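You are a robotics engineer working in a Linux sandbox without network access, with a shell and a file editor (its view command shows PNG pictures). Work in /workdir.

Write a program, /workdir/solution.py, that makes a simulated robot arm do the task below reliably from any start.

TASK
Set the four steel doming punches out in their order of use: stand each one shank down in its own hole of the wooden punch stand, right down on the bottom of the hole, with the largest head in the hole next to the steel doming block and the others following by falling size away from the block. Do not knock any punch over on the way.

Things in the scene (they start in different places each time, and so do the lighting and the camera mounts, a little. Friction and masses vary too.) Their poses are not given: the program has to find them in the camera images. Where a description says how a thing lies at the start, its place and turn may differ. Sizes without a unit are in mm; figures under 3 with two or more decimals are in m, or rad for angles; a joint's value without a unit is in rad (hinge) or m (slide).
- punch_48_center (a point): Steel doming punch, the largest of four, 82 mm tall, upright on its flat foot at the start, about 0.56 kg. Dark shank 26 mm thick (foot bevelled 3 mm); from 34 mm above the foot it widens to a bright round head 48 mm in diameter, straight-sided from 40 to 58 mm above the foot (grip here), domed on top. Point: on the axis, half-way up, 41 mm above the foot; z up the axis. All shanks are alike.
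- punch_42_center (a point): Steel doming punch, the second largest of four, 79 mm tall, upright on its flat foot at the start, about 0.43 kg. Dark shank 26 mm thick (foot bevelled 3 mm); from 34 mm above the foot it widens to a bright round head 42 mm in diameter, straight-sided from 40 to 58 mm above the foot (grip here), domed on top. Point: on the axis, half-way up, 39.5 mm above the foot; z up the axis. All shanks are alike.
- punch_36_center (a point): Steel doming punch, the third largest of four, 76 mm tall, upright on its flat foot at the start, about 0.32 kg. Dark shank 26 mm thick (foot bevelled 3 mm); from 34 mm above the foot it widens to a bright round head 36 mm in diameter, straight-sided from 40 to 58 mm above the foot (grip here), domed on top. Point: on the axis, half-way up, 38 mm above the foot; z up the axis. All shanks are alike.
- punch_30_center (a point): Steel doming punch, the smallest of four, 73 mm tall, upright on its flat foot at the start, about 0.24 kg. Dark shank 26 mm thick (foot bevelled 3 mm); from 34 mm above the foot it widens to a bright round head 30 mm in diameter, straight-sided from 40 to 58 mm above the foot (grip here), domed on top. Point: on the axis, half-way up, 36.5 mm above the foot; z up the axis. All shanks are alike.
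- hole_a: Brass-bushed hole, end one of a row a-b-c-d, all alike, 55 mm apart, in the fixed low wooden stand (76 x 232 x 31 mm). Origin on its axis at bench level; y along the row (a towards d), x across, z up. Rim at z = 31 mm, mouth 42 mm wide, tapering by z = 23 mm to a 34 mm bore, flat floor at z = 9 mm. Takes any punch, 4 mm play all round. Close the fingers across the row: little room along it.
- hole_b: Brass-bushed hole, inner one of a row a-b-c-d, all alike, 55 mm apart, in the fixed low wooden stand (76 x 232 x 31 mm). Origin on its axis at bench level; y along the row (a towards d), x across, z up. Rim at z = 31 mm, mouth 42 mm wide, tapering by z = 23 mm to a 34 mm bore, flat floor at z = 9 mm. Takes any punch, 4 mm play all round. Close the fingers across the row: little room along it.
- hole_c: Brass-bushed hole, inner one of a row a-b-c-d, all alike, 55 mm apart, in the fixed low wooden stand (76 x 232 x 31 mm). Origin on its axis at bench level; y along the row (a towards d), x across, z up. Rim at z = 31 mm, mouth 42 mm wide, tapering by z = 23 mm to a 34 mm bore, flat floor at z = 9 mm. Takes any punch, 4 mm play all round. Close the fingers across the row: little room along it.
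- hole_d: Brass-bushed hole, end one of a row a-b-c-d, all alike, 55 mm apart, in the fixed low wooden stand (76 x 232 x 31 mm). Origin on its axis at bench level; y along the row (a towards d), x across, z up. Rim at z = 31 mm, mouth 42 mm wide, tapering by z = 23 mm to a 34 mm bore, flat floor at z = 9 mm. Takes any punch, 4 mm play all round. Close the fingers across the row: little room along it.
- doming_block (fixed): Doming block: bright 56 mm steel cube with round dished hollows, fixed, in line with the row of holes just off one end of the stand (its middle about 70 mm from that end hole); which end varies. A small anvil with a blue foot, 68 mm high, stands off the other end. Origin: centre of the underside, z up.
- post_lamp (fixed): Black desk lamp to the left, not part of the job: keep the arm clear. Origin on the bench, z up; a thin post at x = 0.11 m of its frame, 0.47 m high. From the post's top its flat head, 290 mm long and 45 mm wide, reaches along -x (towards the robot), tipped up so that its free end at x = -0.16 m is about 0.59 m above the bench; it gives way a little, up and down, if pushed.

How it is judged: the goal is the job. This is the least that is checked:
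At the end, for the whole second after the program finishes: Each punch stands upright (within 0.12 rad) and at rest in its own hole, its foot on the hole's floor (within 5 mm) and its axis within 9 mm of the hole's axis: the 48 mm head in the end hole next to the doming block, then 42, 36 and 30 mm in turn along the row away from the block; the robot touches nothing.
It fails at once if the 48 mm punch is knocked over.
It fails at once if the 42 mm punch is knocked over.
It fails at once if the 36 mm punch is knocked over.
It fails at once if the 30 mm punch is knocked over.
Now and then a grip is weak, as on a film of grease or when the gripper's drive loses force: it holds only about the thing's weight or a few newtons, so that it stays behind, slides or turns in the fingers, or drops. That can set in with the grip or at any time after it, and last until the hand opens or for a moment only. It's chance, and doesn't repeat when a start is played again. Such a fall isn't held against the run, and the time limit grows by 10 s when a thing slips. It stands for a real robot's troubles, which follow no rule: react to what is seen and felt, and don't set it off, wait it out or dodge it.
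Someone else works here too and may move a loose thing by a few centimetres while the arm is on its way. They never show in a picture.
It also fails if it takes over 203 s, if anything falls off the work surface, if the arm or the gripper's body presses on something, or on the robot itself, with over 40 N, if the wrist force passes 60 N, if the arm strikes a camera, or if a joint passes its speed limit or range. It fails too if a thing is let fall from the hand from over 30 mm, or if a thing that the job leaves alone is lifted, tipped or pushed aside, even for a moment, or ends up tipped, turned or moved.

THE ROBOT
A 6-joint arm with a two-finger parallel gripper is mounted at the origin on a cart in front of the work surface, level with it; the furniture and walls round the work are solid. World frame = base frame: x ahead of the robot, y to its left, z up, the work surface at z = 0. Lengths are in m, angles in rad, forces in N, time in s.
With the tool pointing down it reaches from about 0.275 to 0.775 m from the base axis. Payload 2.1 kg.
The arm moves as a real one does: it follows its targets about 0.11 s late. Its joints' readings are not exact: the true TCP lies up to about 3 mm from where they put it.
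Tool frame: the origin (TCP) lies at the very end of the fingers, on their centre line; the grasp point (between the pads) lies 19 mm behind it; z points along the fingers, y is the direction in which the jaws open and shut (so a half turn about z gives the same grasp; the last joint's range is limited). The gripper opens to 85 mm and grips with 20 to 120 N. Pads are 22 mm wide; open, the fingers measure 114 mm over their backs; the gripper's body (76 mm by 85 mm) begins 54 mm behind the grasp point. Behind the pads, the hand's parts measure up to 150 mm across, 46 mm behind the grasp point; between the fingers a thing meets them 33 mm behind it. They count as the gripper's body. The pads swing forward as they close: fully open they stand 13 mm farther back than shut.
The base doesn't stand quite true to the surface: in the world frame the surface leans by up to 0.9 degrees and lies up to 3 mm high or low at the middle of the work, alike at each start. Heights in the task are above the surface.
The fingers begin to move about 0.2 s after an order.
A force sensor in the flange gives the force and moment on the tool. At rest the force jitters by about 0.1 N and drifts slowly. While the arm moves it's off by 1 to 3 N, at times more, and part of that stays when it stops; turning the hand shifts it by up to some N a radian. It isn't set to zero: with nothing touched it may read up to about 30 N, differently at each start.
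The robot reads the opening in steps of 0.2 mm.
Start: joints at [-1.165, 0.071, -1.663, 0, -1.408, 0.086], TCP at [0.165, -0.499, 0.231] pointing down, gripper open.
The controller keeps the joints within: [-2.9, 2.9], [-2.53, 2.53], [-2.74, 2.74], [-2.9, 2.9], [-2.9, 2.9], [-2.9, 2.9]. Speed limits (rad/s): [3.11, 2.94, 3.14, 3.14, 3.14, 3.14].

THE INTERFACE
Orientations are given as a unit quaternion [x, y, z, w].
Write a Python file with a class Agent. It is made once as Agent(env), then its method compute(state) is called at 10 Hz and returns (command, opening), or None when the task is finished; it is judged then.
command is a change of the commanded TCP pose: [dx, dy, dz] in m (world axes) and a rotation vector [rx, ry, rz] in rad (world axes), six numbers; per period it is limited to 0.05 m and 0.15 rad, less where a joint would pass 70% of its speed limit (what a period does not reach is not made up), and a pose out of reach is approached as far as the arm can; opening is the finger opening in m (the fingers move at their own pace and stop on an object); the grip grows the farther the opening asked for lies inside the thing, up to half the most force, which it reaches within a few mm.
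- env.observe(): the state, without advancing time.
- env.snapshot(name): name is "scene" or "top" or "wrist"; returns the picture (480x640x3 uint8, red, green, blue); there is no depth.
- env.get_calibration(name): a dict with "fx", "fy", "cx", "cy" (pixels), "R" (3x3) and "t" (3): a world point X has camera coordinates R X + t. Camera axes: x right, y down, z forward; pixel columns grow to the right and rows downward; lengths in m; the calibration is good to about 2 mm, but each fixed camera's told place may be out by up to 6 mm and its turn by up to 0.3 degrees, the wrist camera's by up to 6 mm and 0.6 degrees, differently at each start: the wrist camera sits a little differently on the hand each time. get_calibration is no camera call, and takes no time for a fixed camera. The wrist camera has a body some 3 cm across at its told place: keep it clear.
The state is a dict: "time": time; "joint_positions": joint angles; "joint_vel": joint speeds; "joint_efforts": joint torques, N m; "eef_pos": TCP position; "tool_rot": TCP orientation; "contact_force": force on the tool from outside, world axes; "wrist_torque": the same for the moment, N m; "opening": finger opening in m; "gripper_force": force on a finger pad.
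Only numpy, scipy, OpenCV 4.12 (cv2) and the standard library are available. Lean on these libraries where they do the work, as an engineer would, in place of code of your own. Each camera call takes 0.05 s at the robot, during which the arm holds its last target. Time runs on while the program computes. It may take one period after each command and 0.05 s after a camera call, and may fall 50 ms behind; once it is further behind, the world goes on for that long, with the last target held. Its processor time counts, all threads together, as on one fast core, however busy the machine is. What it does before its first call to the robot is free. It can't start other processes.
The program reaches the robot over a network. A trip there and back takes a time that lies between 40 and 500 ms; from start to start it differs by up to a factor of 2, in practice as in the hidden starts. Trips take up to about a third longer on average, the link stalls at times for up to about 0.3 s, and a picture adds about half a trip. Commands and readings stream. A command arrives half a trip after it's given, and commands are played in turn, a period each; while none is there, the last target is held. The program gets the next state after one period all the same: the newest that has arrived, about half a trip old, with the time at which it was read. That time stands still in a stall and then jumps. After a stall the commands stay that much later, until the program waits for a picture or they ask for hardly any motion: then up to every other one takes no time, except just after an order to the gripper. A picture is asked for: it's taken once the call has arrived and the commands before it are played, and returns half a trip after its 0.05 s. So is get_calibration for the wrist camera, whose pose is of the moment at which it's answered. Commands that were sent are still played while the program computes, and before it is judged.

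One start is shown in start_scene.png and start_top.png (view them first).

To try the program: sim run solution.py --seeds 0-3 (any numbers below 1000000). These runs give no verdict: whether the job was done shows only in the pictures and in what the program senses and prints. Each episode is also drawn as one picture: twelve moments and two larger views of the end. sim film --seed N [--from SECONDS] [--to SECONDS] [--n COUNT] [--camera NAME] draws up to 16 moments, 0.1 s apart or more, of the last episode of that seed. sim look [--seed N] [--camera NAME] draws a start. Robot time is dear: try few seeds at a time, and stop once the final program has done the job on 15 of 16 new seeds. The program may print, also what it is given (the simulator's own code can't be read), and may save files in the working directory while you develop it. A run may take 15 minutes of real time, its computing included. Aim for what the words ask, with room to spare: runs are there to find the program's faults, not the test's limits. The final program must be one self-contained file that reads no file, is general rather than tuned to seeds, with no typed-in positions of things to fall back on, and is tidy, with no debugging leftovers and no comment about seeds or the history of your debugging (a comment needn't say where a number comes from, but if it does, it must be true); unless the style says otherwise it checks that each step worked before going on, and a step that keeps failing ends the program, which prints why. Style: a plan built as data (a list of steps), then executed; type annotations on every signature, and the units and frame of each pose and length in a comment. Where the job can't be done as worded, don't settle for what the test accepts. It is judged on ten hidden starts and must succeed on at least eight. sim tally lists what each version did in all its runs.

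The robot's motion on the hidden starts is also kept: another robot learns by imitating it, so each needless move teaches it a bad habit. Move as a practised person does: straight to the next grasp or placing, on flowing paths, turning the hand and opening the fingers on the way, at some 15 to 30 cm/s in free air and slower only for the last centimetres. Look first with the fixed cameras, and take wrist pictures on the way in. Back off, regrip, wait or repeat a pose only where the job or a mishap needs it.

View /workdir/start_scene.png

View /workdir/start_top.png

```bash
cd /workdir; ls -la; sim --help; sim run --help; sim look --help; sim film --help; nproc; python -V
```

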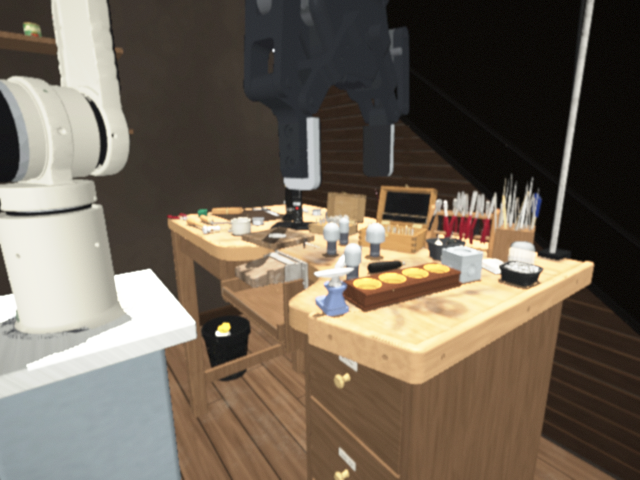

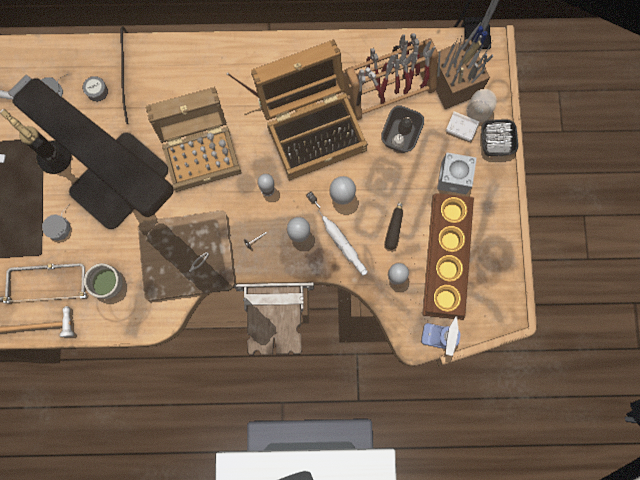

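```text
total 952
drwxr-xr-x  3 agent agent   4096 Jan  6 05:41 .
drwxr-xr-x 23 root  root    4096 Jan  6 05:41 ..
drwxr-xr-x  2 agent agent   4096 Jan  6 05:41 pics
-rw-r--r--  1 agent agent 414913 Jan  1  1970 start_scene.png
-rw-r--r--  1 agent agent 540956 Jan  1  1970 start_top.png
usage: sim [-h] {run,look,film,tally} ...

positional arguments:
  {run,look,film,tally}

options:
  -h, --help            show this help message and exit
usage: sim run [-h] [--seeds SEEDS] [--film] program

positional arguments:
  program

options:
  -h, --help     show this help message and exit
  --seeds SEEDS
  --film
usage: sim look [-h] [--seed SEED] [--camera CAMERA]

options:
  -h, --help       show this help message and exit
  --seed SEED
  --camera CAMERA
usage: sim film [-h] [--seed SEED] [--from START] [--to STOP] [--n N]
                [--camera CAMERA]

options:
  -h, --help       show this help message and exit
  --seed SEED
  --from START
  --to STOP
  --n N
  --camera CAMERA
4
Python 3.13.15
```

```bash
cd /workdir; for s in 1 2 3; do time sim look --seed $s --camera top; done; sim look --seed 1 --camera wrist; sim look --seed 1; ls -la pics; sim tally
```

```text
picture: /workdir/pics/look_1.png
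picture: /workdir/pics/look_2.png
picture: /workdir/pics/look_3.png
picture: /workdir/pics/look_4.png
picture: /workdir/pics/look_5.png
total 2424
drwxr-xr-x 2 agent agent   4096 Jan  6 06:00 .
drwxr-xr-x 3 agent agent   4096 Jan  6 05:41 ..
-rw-r--r-- 1 agent agent 547032 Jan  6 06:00 look_1.png
-rw-r--r-- 1 agent agent 553854 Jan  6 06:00 look_2.png
-rw-r--r-- 1 agent agent 548342 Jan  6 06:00 look_3.png
-rw-r--r-- 1 agent agent 394148 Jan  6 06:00 look_4.png
-rw-r--r-- 1 agent agent 421331 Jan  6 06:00 look_5.png
no runs yet

real	0m3.535s
user	0m0.016s
sys	0m0.008s

real	0m2.129s
user	0m0.023s
sys	0m0.000s

real	0m2.181s
user	0m0.024s
sys	0m0.000s
```

```bash
cd /workdir; for s in 4 5 6 7 8 9 10 11 12; do sim look --seed $s --camera top; done; python -c "
import cv2,numpy as np
L=[cv2.imread(f'pics/look_{i}.png') for i in [1,2,3,4,6,7,8,9,10,11,12,13]]
print([l.shape for l in L])
cv2.imwrite('m1.png',np.vstack([np.hstack(L[0:3]),np.hstack(L[3:6])]))
cv2.imwrite('m2.png',np.vstack([np.hstack(L[6:9]),np.hstack(L[9:12])]))"
```

View /workdir/m1.png

View /workdir/m2.png

```text
picture: /workdir/pics/look_6.png
picture: /workdir/pics/look_7.png
picture: /workdir/pics/look_8.png
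picture: /workdir/pics/look_9.png
picture: /workdir/pics/look_10.png
picture: /workdir/pics/look_11.png
picture: /workdir/pics/look_12.png
picture: /workdir/pics/look_13.png
picture: /workdir/pics/look_14.png
[(480, 640, 3), (480, 640, 3), (480, 640, 3), (480, 640, 3), (480, 640, 3), (480, 640, 3), (480, 640, 3), (480, 640, 3), (480, 640, 3), (480, 640, 3), (480, 640, 3), (480, 640, 3)]
```

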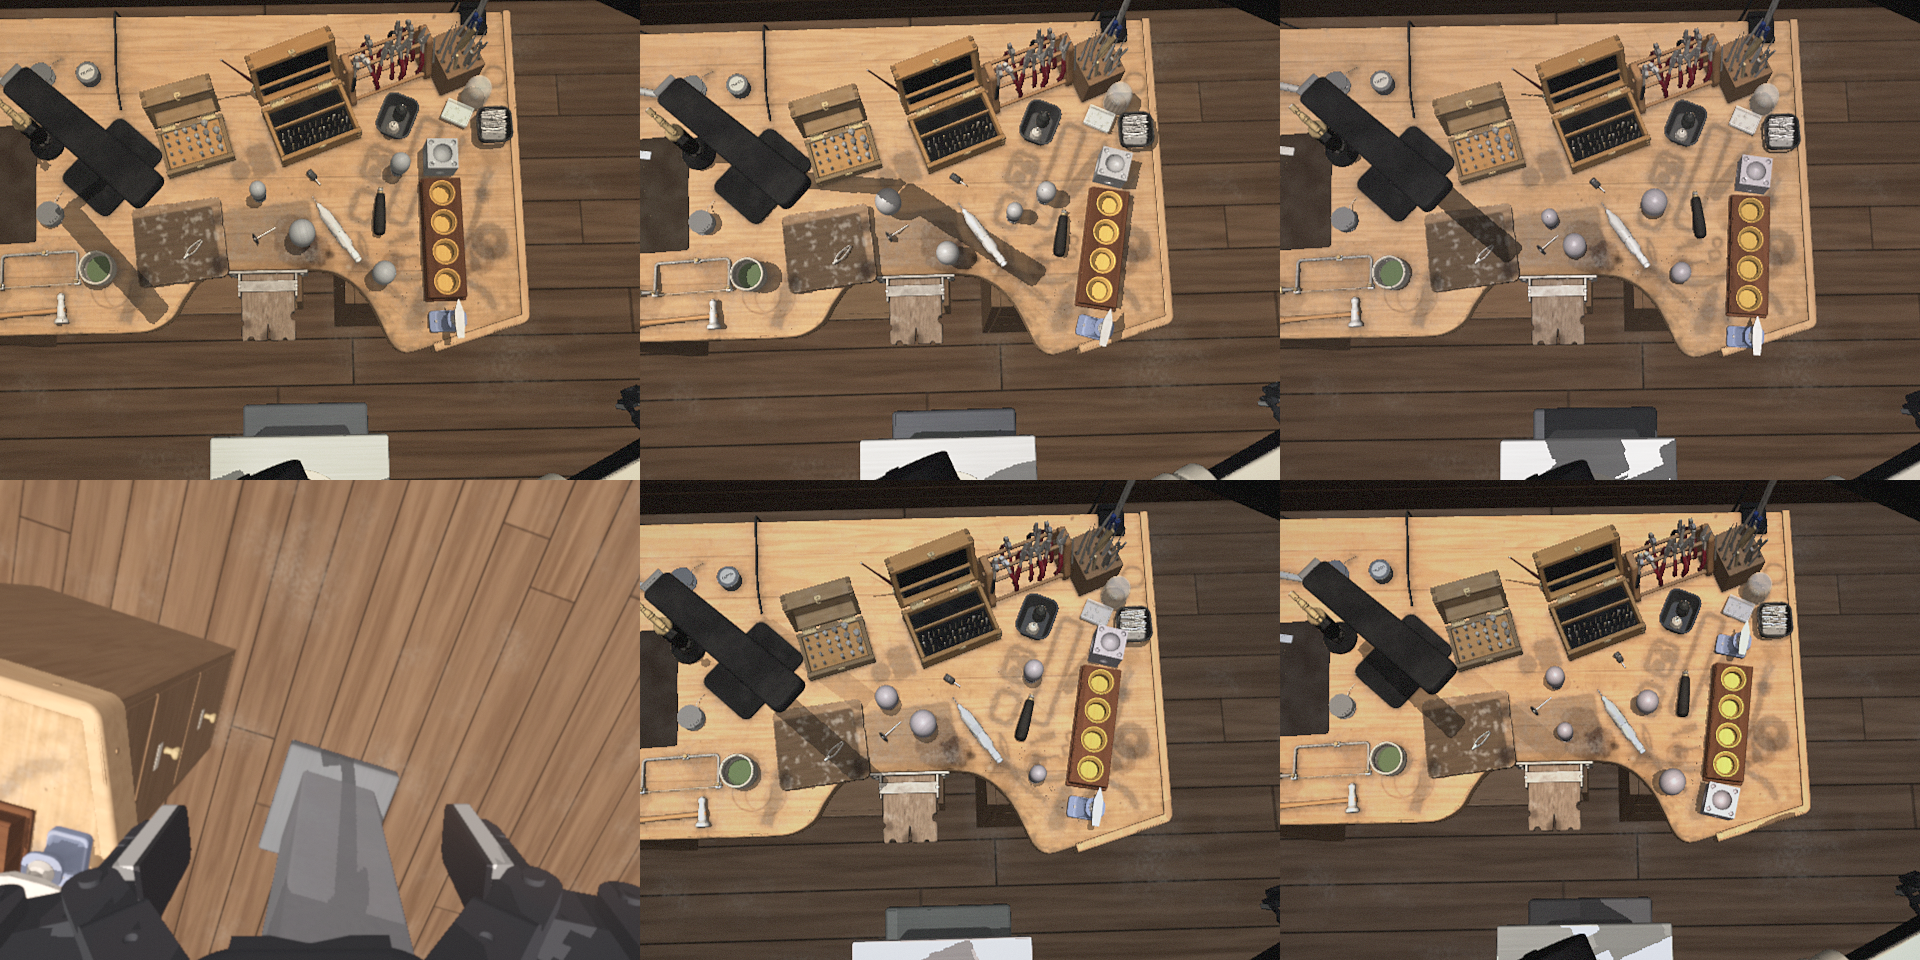

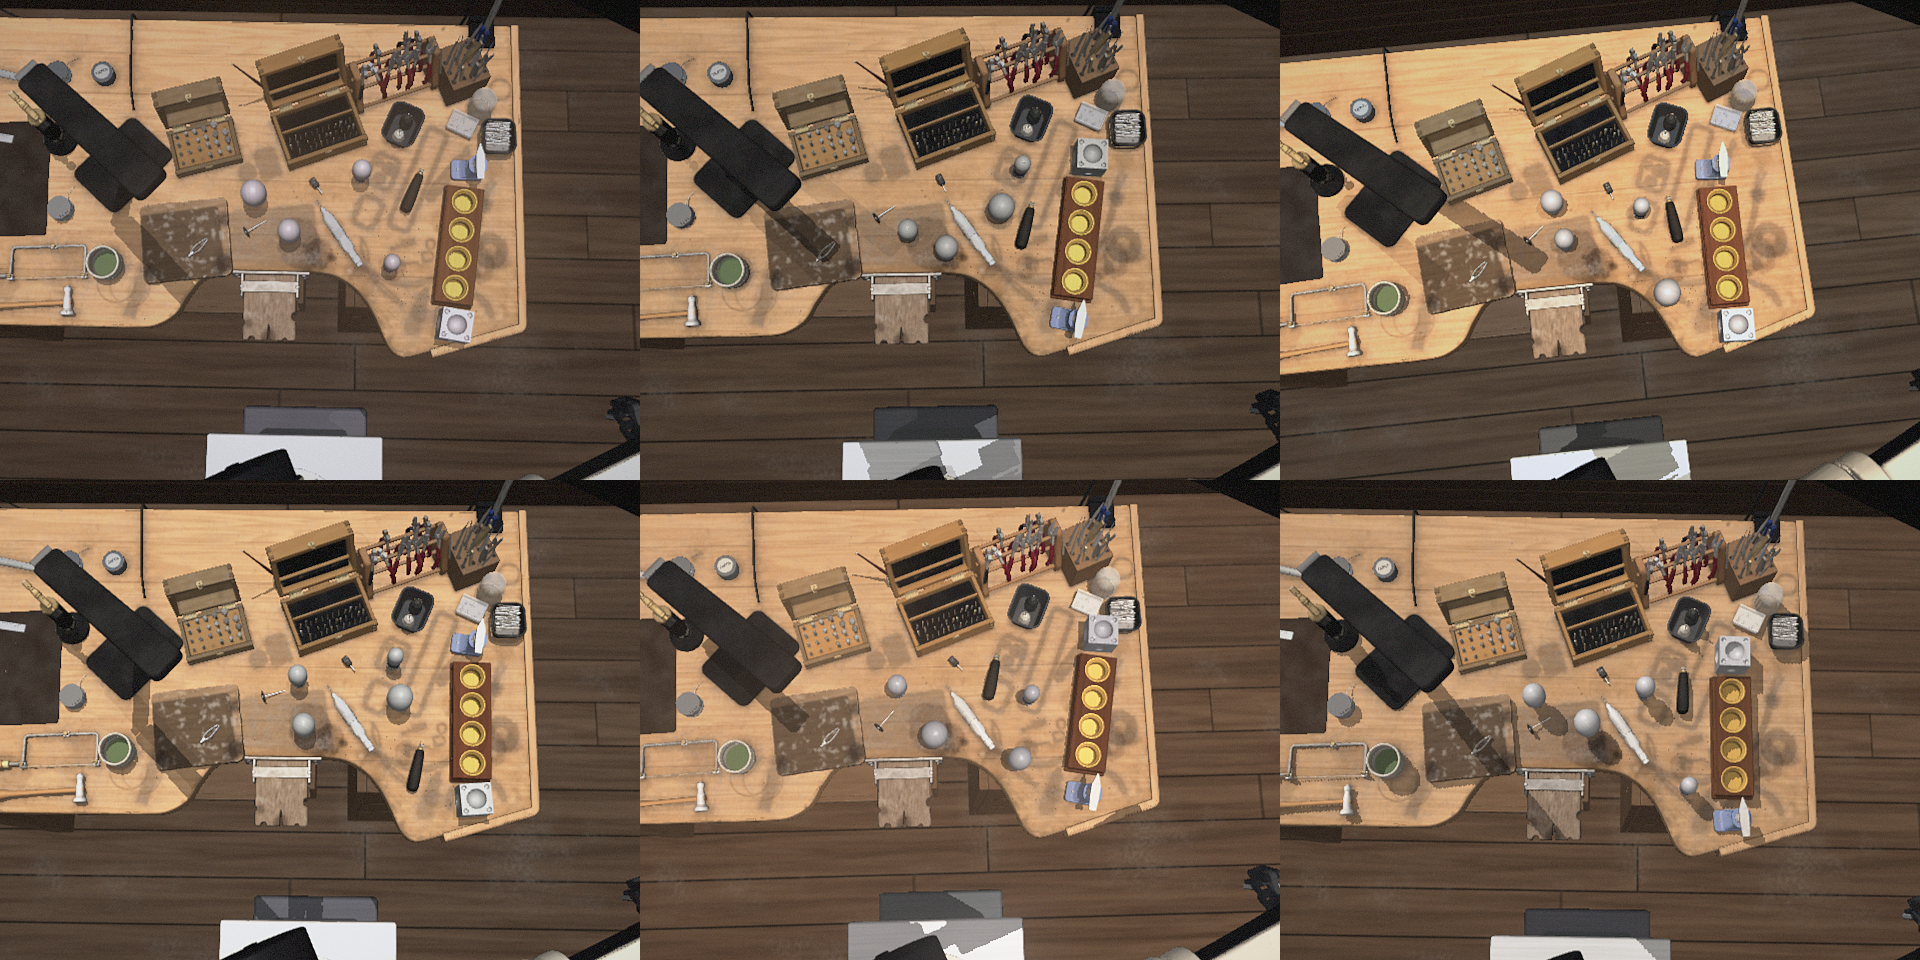

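```bash
cd /workdir; mkdir -p d; cat > probe0.py <<'E'
import numpy as np, pickle, time
class Agent:
    def __init__(s, env):
        s.env=env
    def compute(s, st):
        np.set_printoptions(precision=4,suppress=True)
        out={'st':st}
        print(st)
        for n in ['top','scene','wrist']:
            out[n]=(s.env.snapshot(n), s.env.get_calibration(n))
            c=out[n][1]; print(n,c,-np.array(c['R']).T@np.array(c['t']), s.env.observe()['time'])
        pickle.dump(out,open('d/p0_%d.pkl'%(int(abs(out['top'][1]['t'][0])*1e7)),'wb'))
        return None
E
sim run probe0.py --seeds 0-1; ls d
```

```text
seed 0: ran (4.73 s)
  peaks (forces smoothed over 0.04 s; joint_speed as a share of its limit): {'wrist_N': 0.04, 'joint_speed': 0.0}
  printed:
    {'time': 0.0, 'joint_positions': array([-1.1655,  0.0706, -1.6637,  0.0001, -1.4077,  0.0865]), 'joint_vel': array([ 0.0011, -0.0008, -0.0017, -0.0002, -0.0015, -0.0005]), 'joint_efforts': array([  0.2787, -27.8931,  21.3857,  -0.7821,   0.0089,   0.0089]), 'eef_pos': array([ 0.1645, -0.4984,  0.231 ]), 'tool_rot': array([ 0.8104, -0.5859, -0.0002, -0.0002]), 'contact_force': array([ 2.5933,  4.4089, -7.3482]), 'wrist_torque': array([ 0.1489, -0.018 ,  0.0426]), 'gripper_force': 0.0, 'opening': 0.085463}
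    top {'fx': 729.9764209014822, 'fy': 729.9764209014822, 'cx': 319.77705792381335, 'cy': 246.89324162260309, 'R': array([[ 0.0026, -1.    ,  0.0073],
           [-0.9841, -0.0039, -0.1778],
           [ 0.1778, -0.0067, -0.984 ]]), 't': array([-0.0207,  0.5156,  1.282 ])} [ 0.2795 -0.0101  1.3534] 0.6083
    scene {'fx': 358.5167380198911, 'fy': 358.5167380198911, 'cx': 326.5502308413316, 'cy': 238.19547214636407, 'R': array([[ 0.8121, -0.5824, -0.036 ],
           [-0.1688, -0.1754, -0.9699],
           [ 0.5586,  0.7937, -0.2407]]), 't': array([-0.4235,  0.1329,  0.6184])} [ 0.0209 -0.7142  0.2625] 1.4917
    wrist {'fx': 424.34044194335485, 'fy': 424.34044194335485, 'cx': 324.3855695913233, 'cy': 247.26732732889673, 'R': array([[-0.9495, -0.3139,  0.0005],
           [-0.3016,  0.9126,  0.2762],
           [-0.0871,  0.2621, -0.9611]]), 't': array([0.0011, 0.468 , 0.5226])} [ 0.1877 -0.5637  0.373 ] 3.0417
seed 1: ran (4.03 s)
  peaks (forces smoothed over 0.04 s; joint_speed as a share of its limit): {'wrist_N': 0.04, 'joint_speed': 0.0}
  printed:
    {'time': 0.0, 'joint_positions': array([-1.1655,  0.0706, -1.6637,  0.0001, -1.4077,  0.0865]), 'joint_vel': array([-0.0003,  0.0002, -0.0014,  0.0006,  0.0024,  0.0012]), 'joint_efforts': array([  0.2834, -27.9221,  21.3967,  -0.7788,   0.0334,   0.0206]), 'eef_pos': array([ 0.1645, -0.4984,  0.231 ]), 'tool_rot': array([ 0.8104, -0.5859, -0.0002, -0.0002]), 'contact_force': array([ 0.4976, -4.6134, -1.9059]), 'wrist_torque': array([0.0165, 0.0036, 0.0093]), 'gripper_force': 0.0, 'opening': 0.085463}
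    top {'fx': 729.9764209014822, 'fy': 729.9764209014822, 'cx': 319.77705792381335, 'cy': 246.89324162260309, 'R': array([[-0.019 , -0.9998,  0.0088],
           [-0.988 ,  0.0174, -0.1538],
           [ 0.1536, -0.0116, -0.9881]]), 't': array([-0.0273,  0.4837,  1.2897])} [ 0.2793 -0.0208  1.3489] 0.4833
    scene {'fx': 358.5167380198911, 'fy': 358.5167380198911, 'cx': 326.5502308413316, 'cy': 238.19547214636407, 'R': array([[ 0.8088, -0.588 , -0.0076],
           [-0.1516, -0.196 , -0.9688],
           [ 0.5682,  0.7847, -0.2477]]), 't': array([-0.4372,  0.1259,  0.5905])} [ 0.0371 -0.6958  0.2649] 1.2667
    wrist {'fx': 424.34044194335485, 'fy': 424.34044194335485, 'cx': 324.3855695913233, 'cy': 247.26732732889673, 'R': array([[-0.9495, -0.3139,  0.0005],
           [-0.3016,  0.9126,  0.2762],
           [-0.0871,  0.2621, -0.9611]]), 't': array([0.0011, 0.468 , 0.5226])} [ 0.1877 -0.5637  0.373 ] 2.525
2 run
p0_207240.pkl
p0_272767.pkl
```

```bash
cd /workdir; python -c "
import cv2,numpy as np
L=[cv2.resize(cv2.imread(f'pics/look_{i}.png')[130:350,210:520],None,fx=3,fy=3,interpolation=cv2.INTER_CUBIC) for i in [2,8,12,13]]
cv2.imwrite('m1.png',np.vstack([np.hstack(L[0:2]),np.hstack(L[2:4])]))
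import pickle,glob
W=[pickle.load(open(f,'rb'))['wrist'][0][:,:,::-1] for f in glob.glob('d/p0*')]
cv2.imwrite('m2.png',np.vstack([cv2.resize(w[280:],None,fx=3,fy=3,interpolation=cv2.INTER_CUBIC) for w in W]))
"
```

View /workdir/m1.png

View /workdir/m2.png

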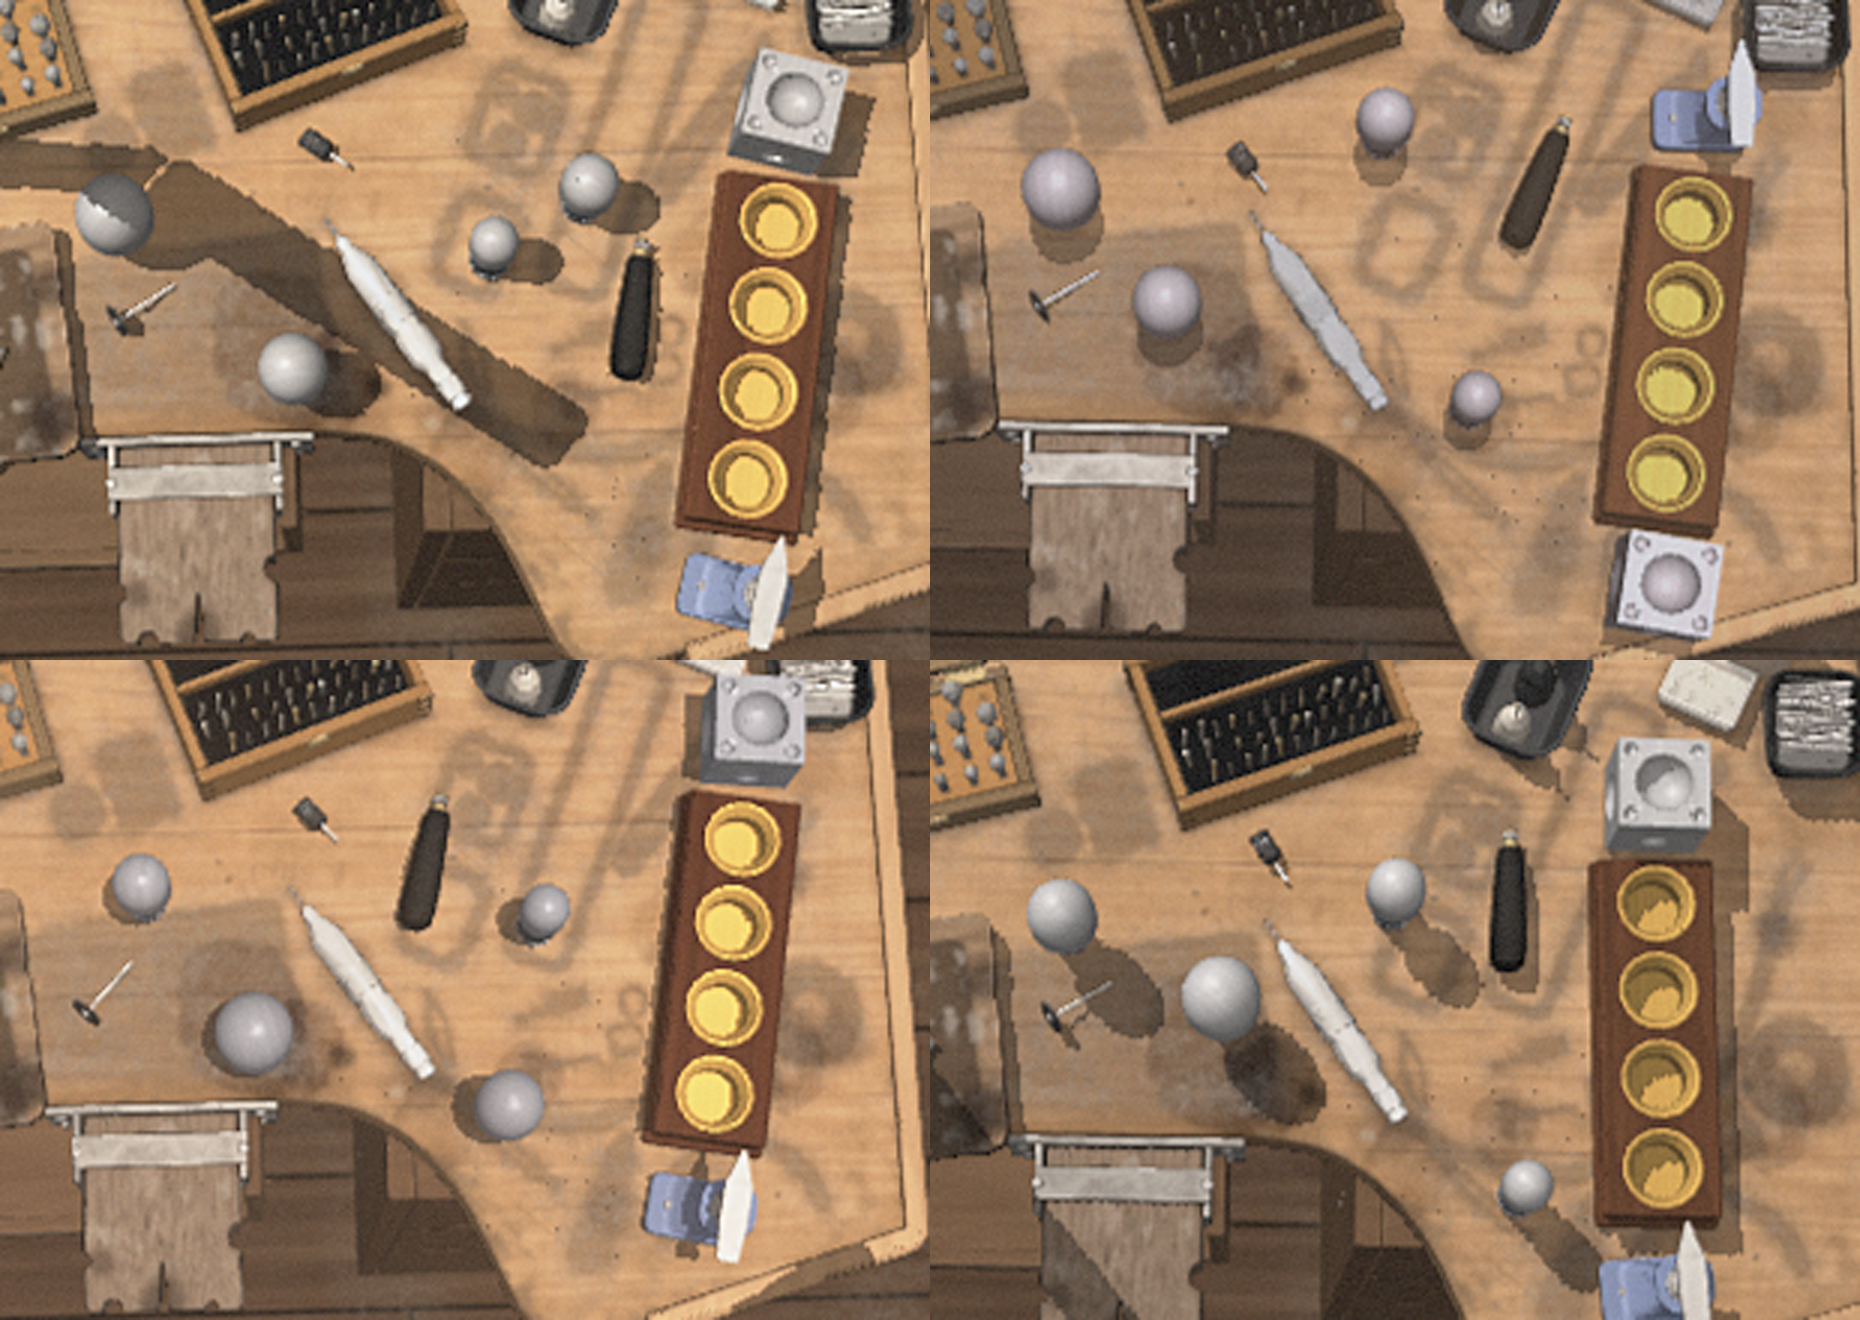

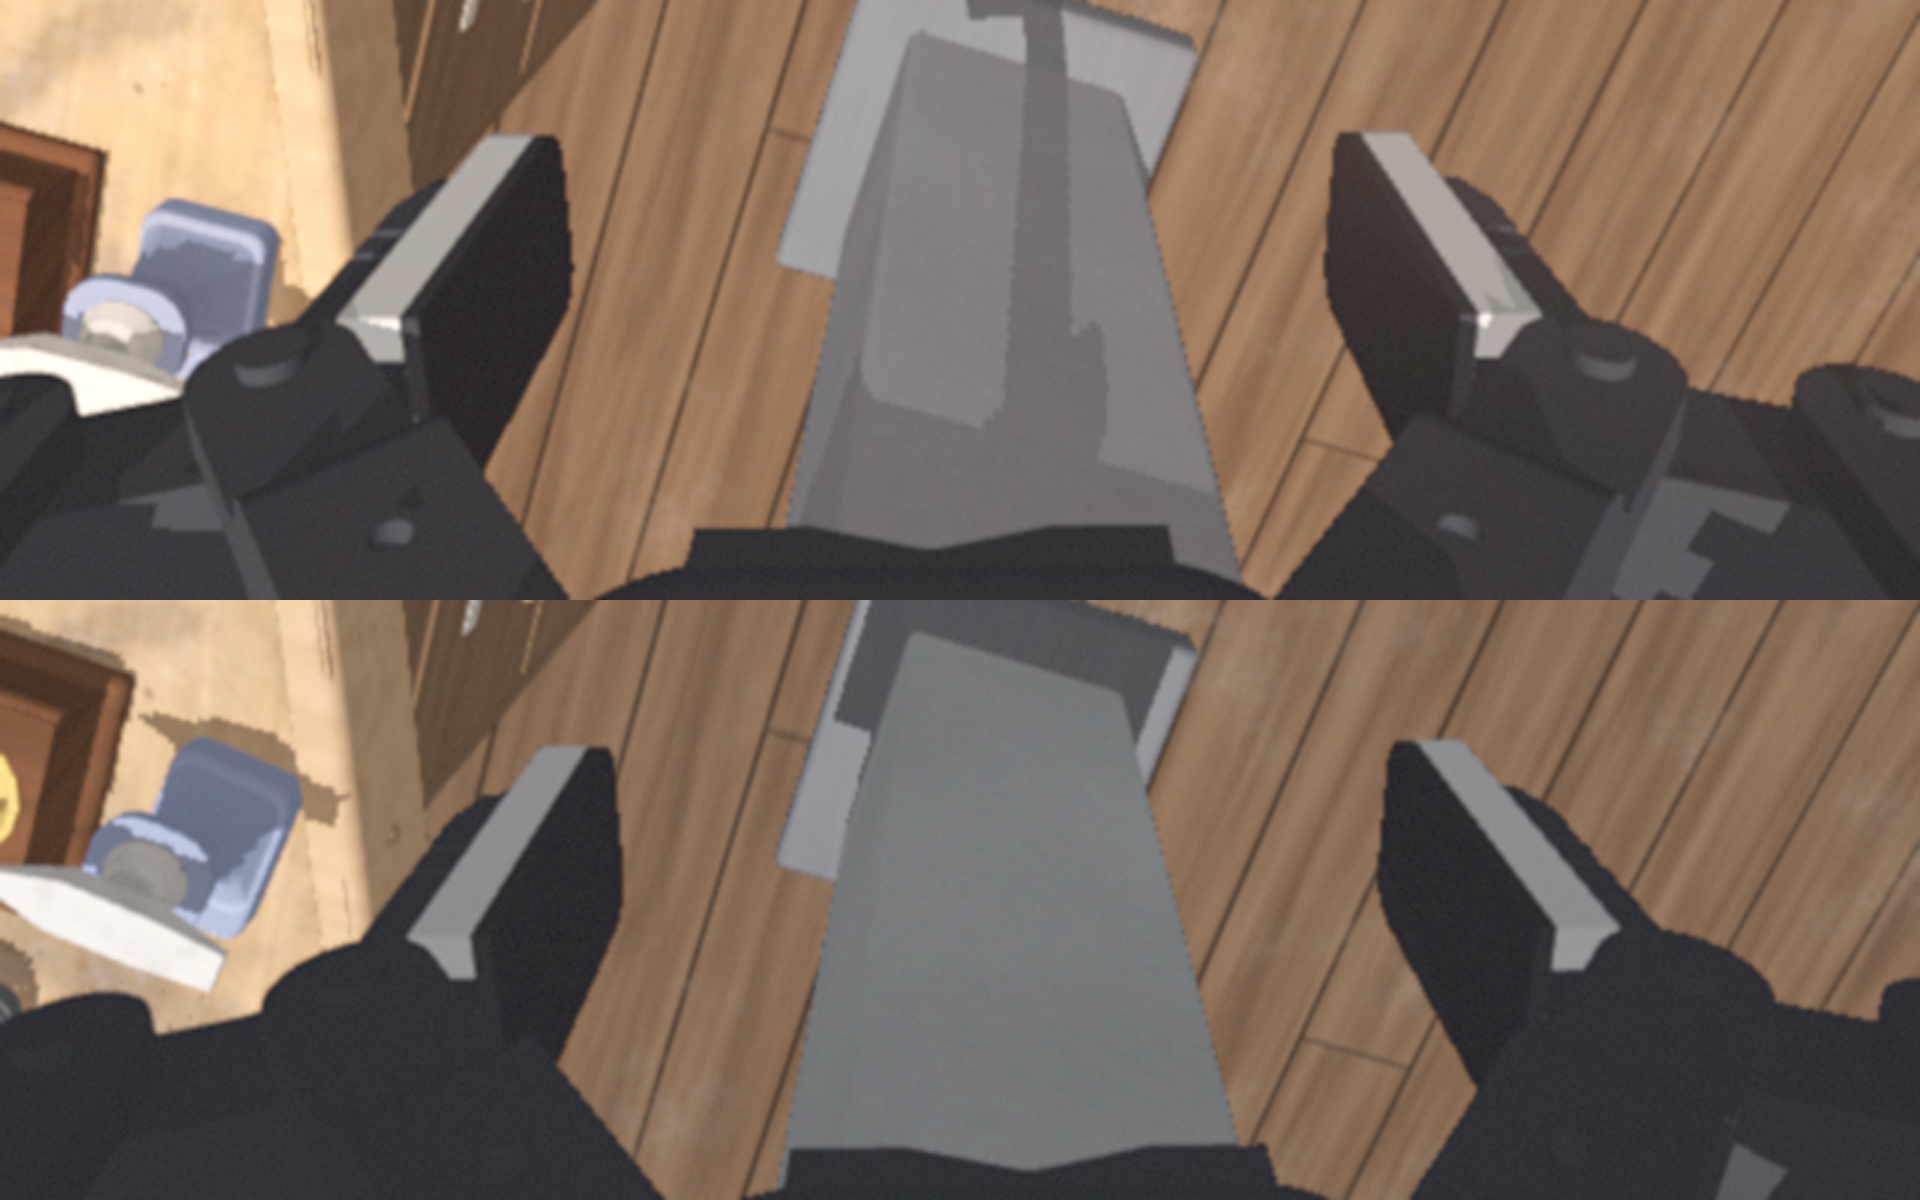

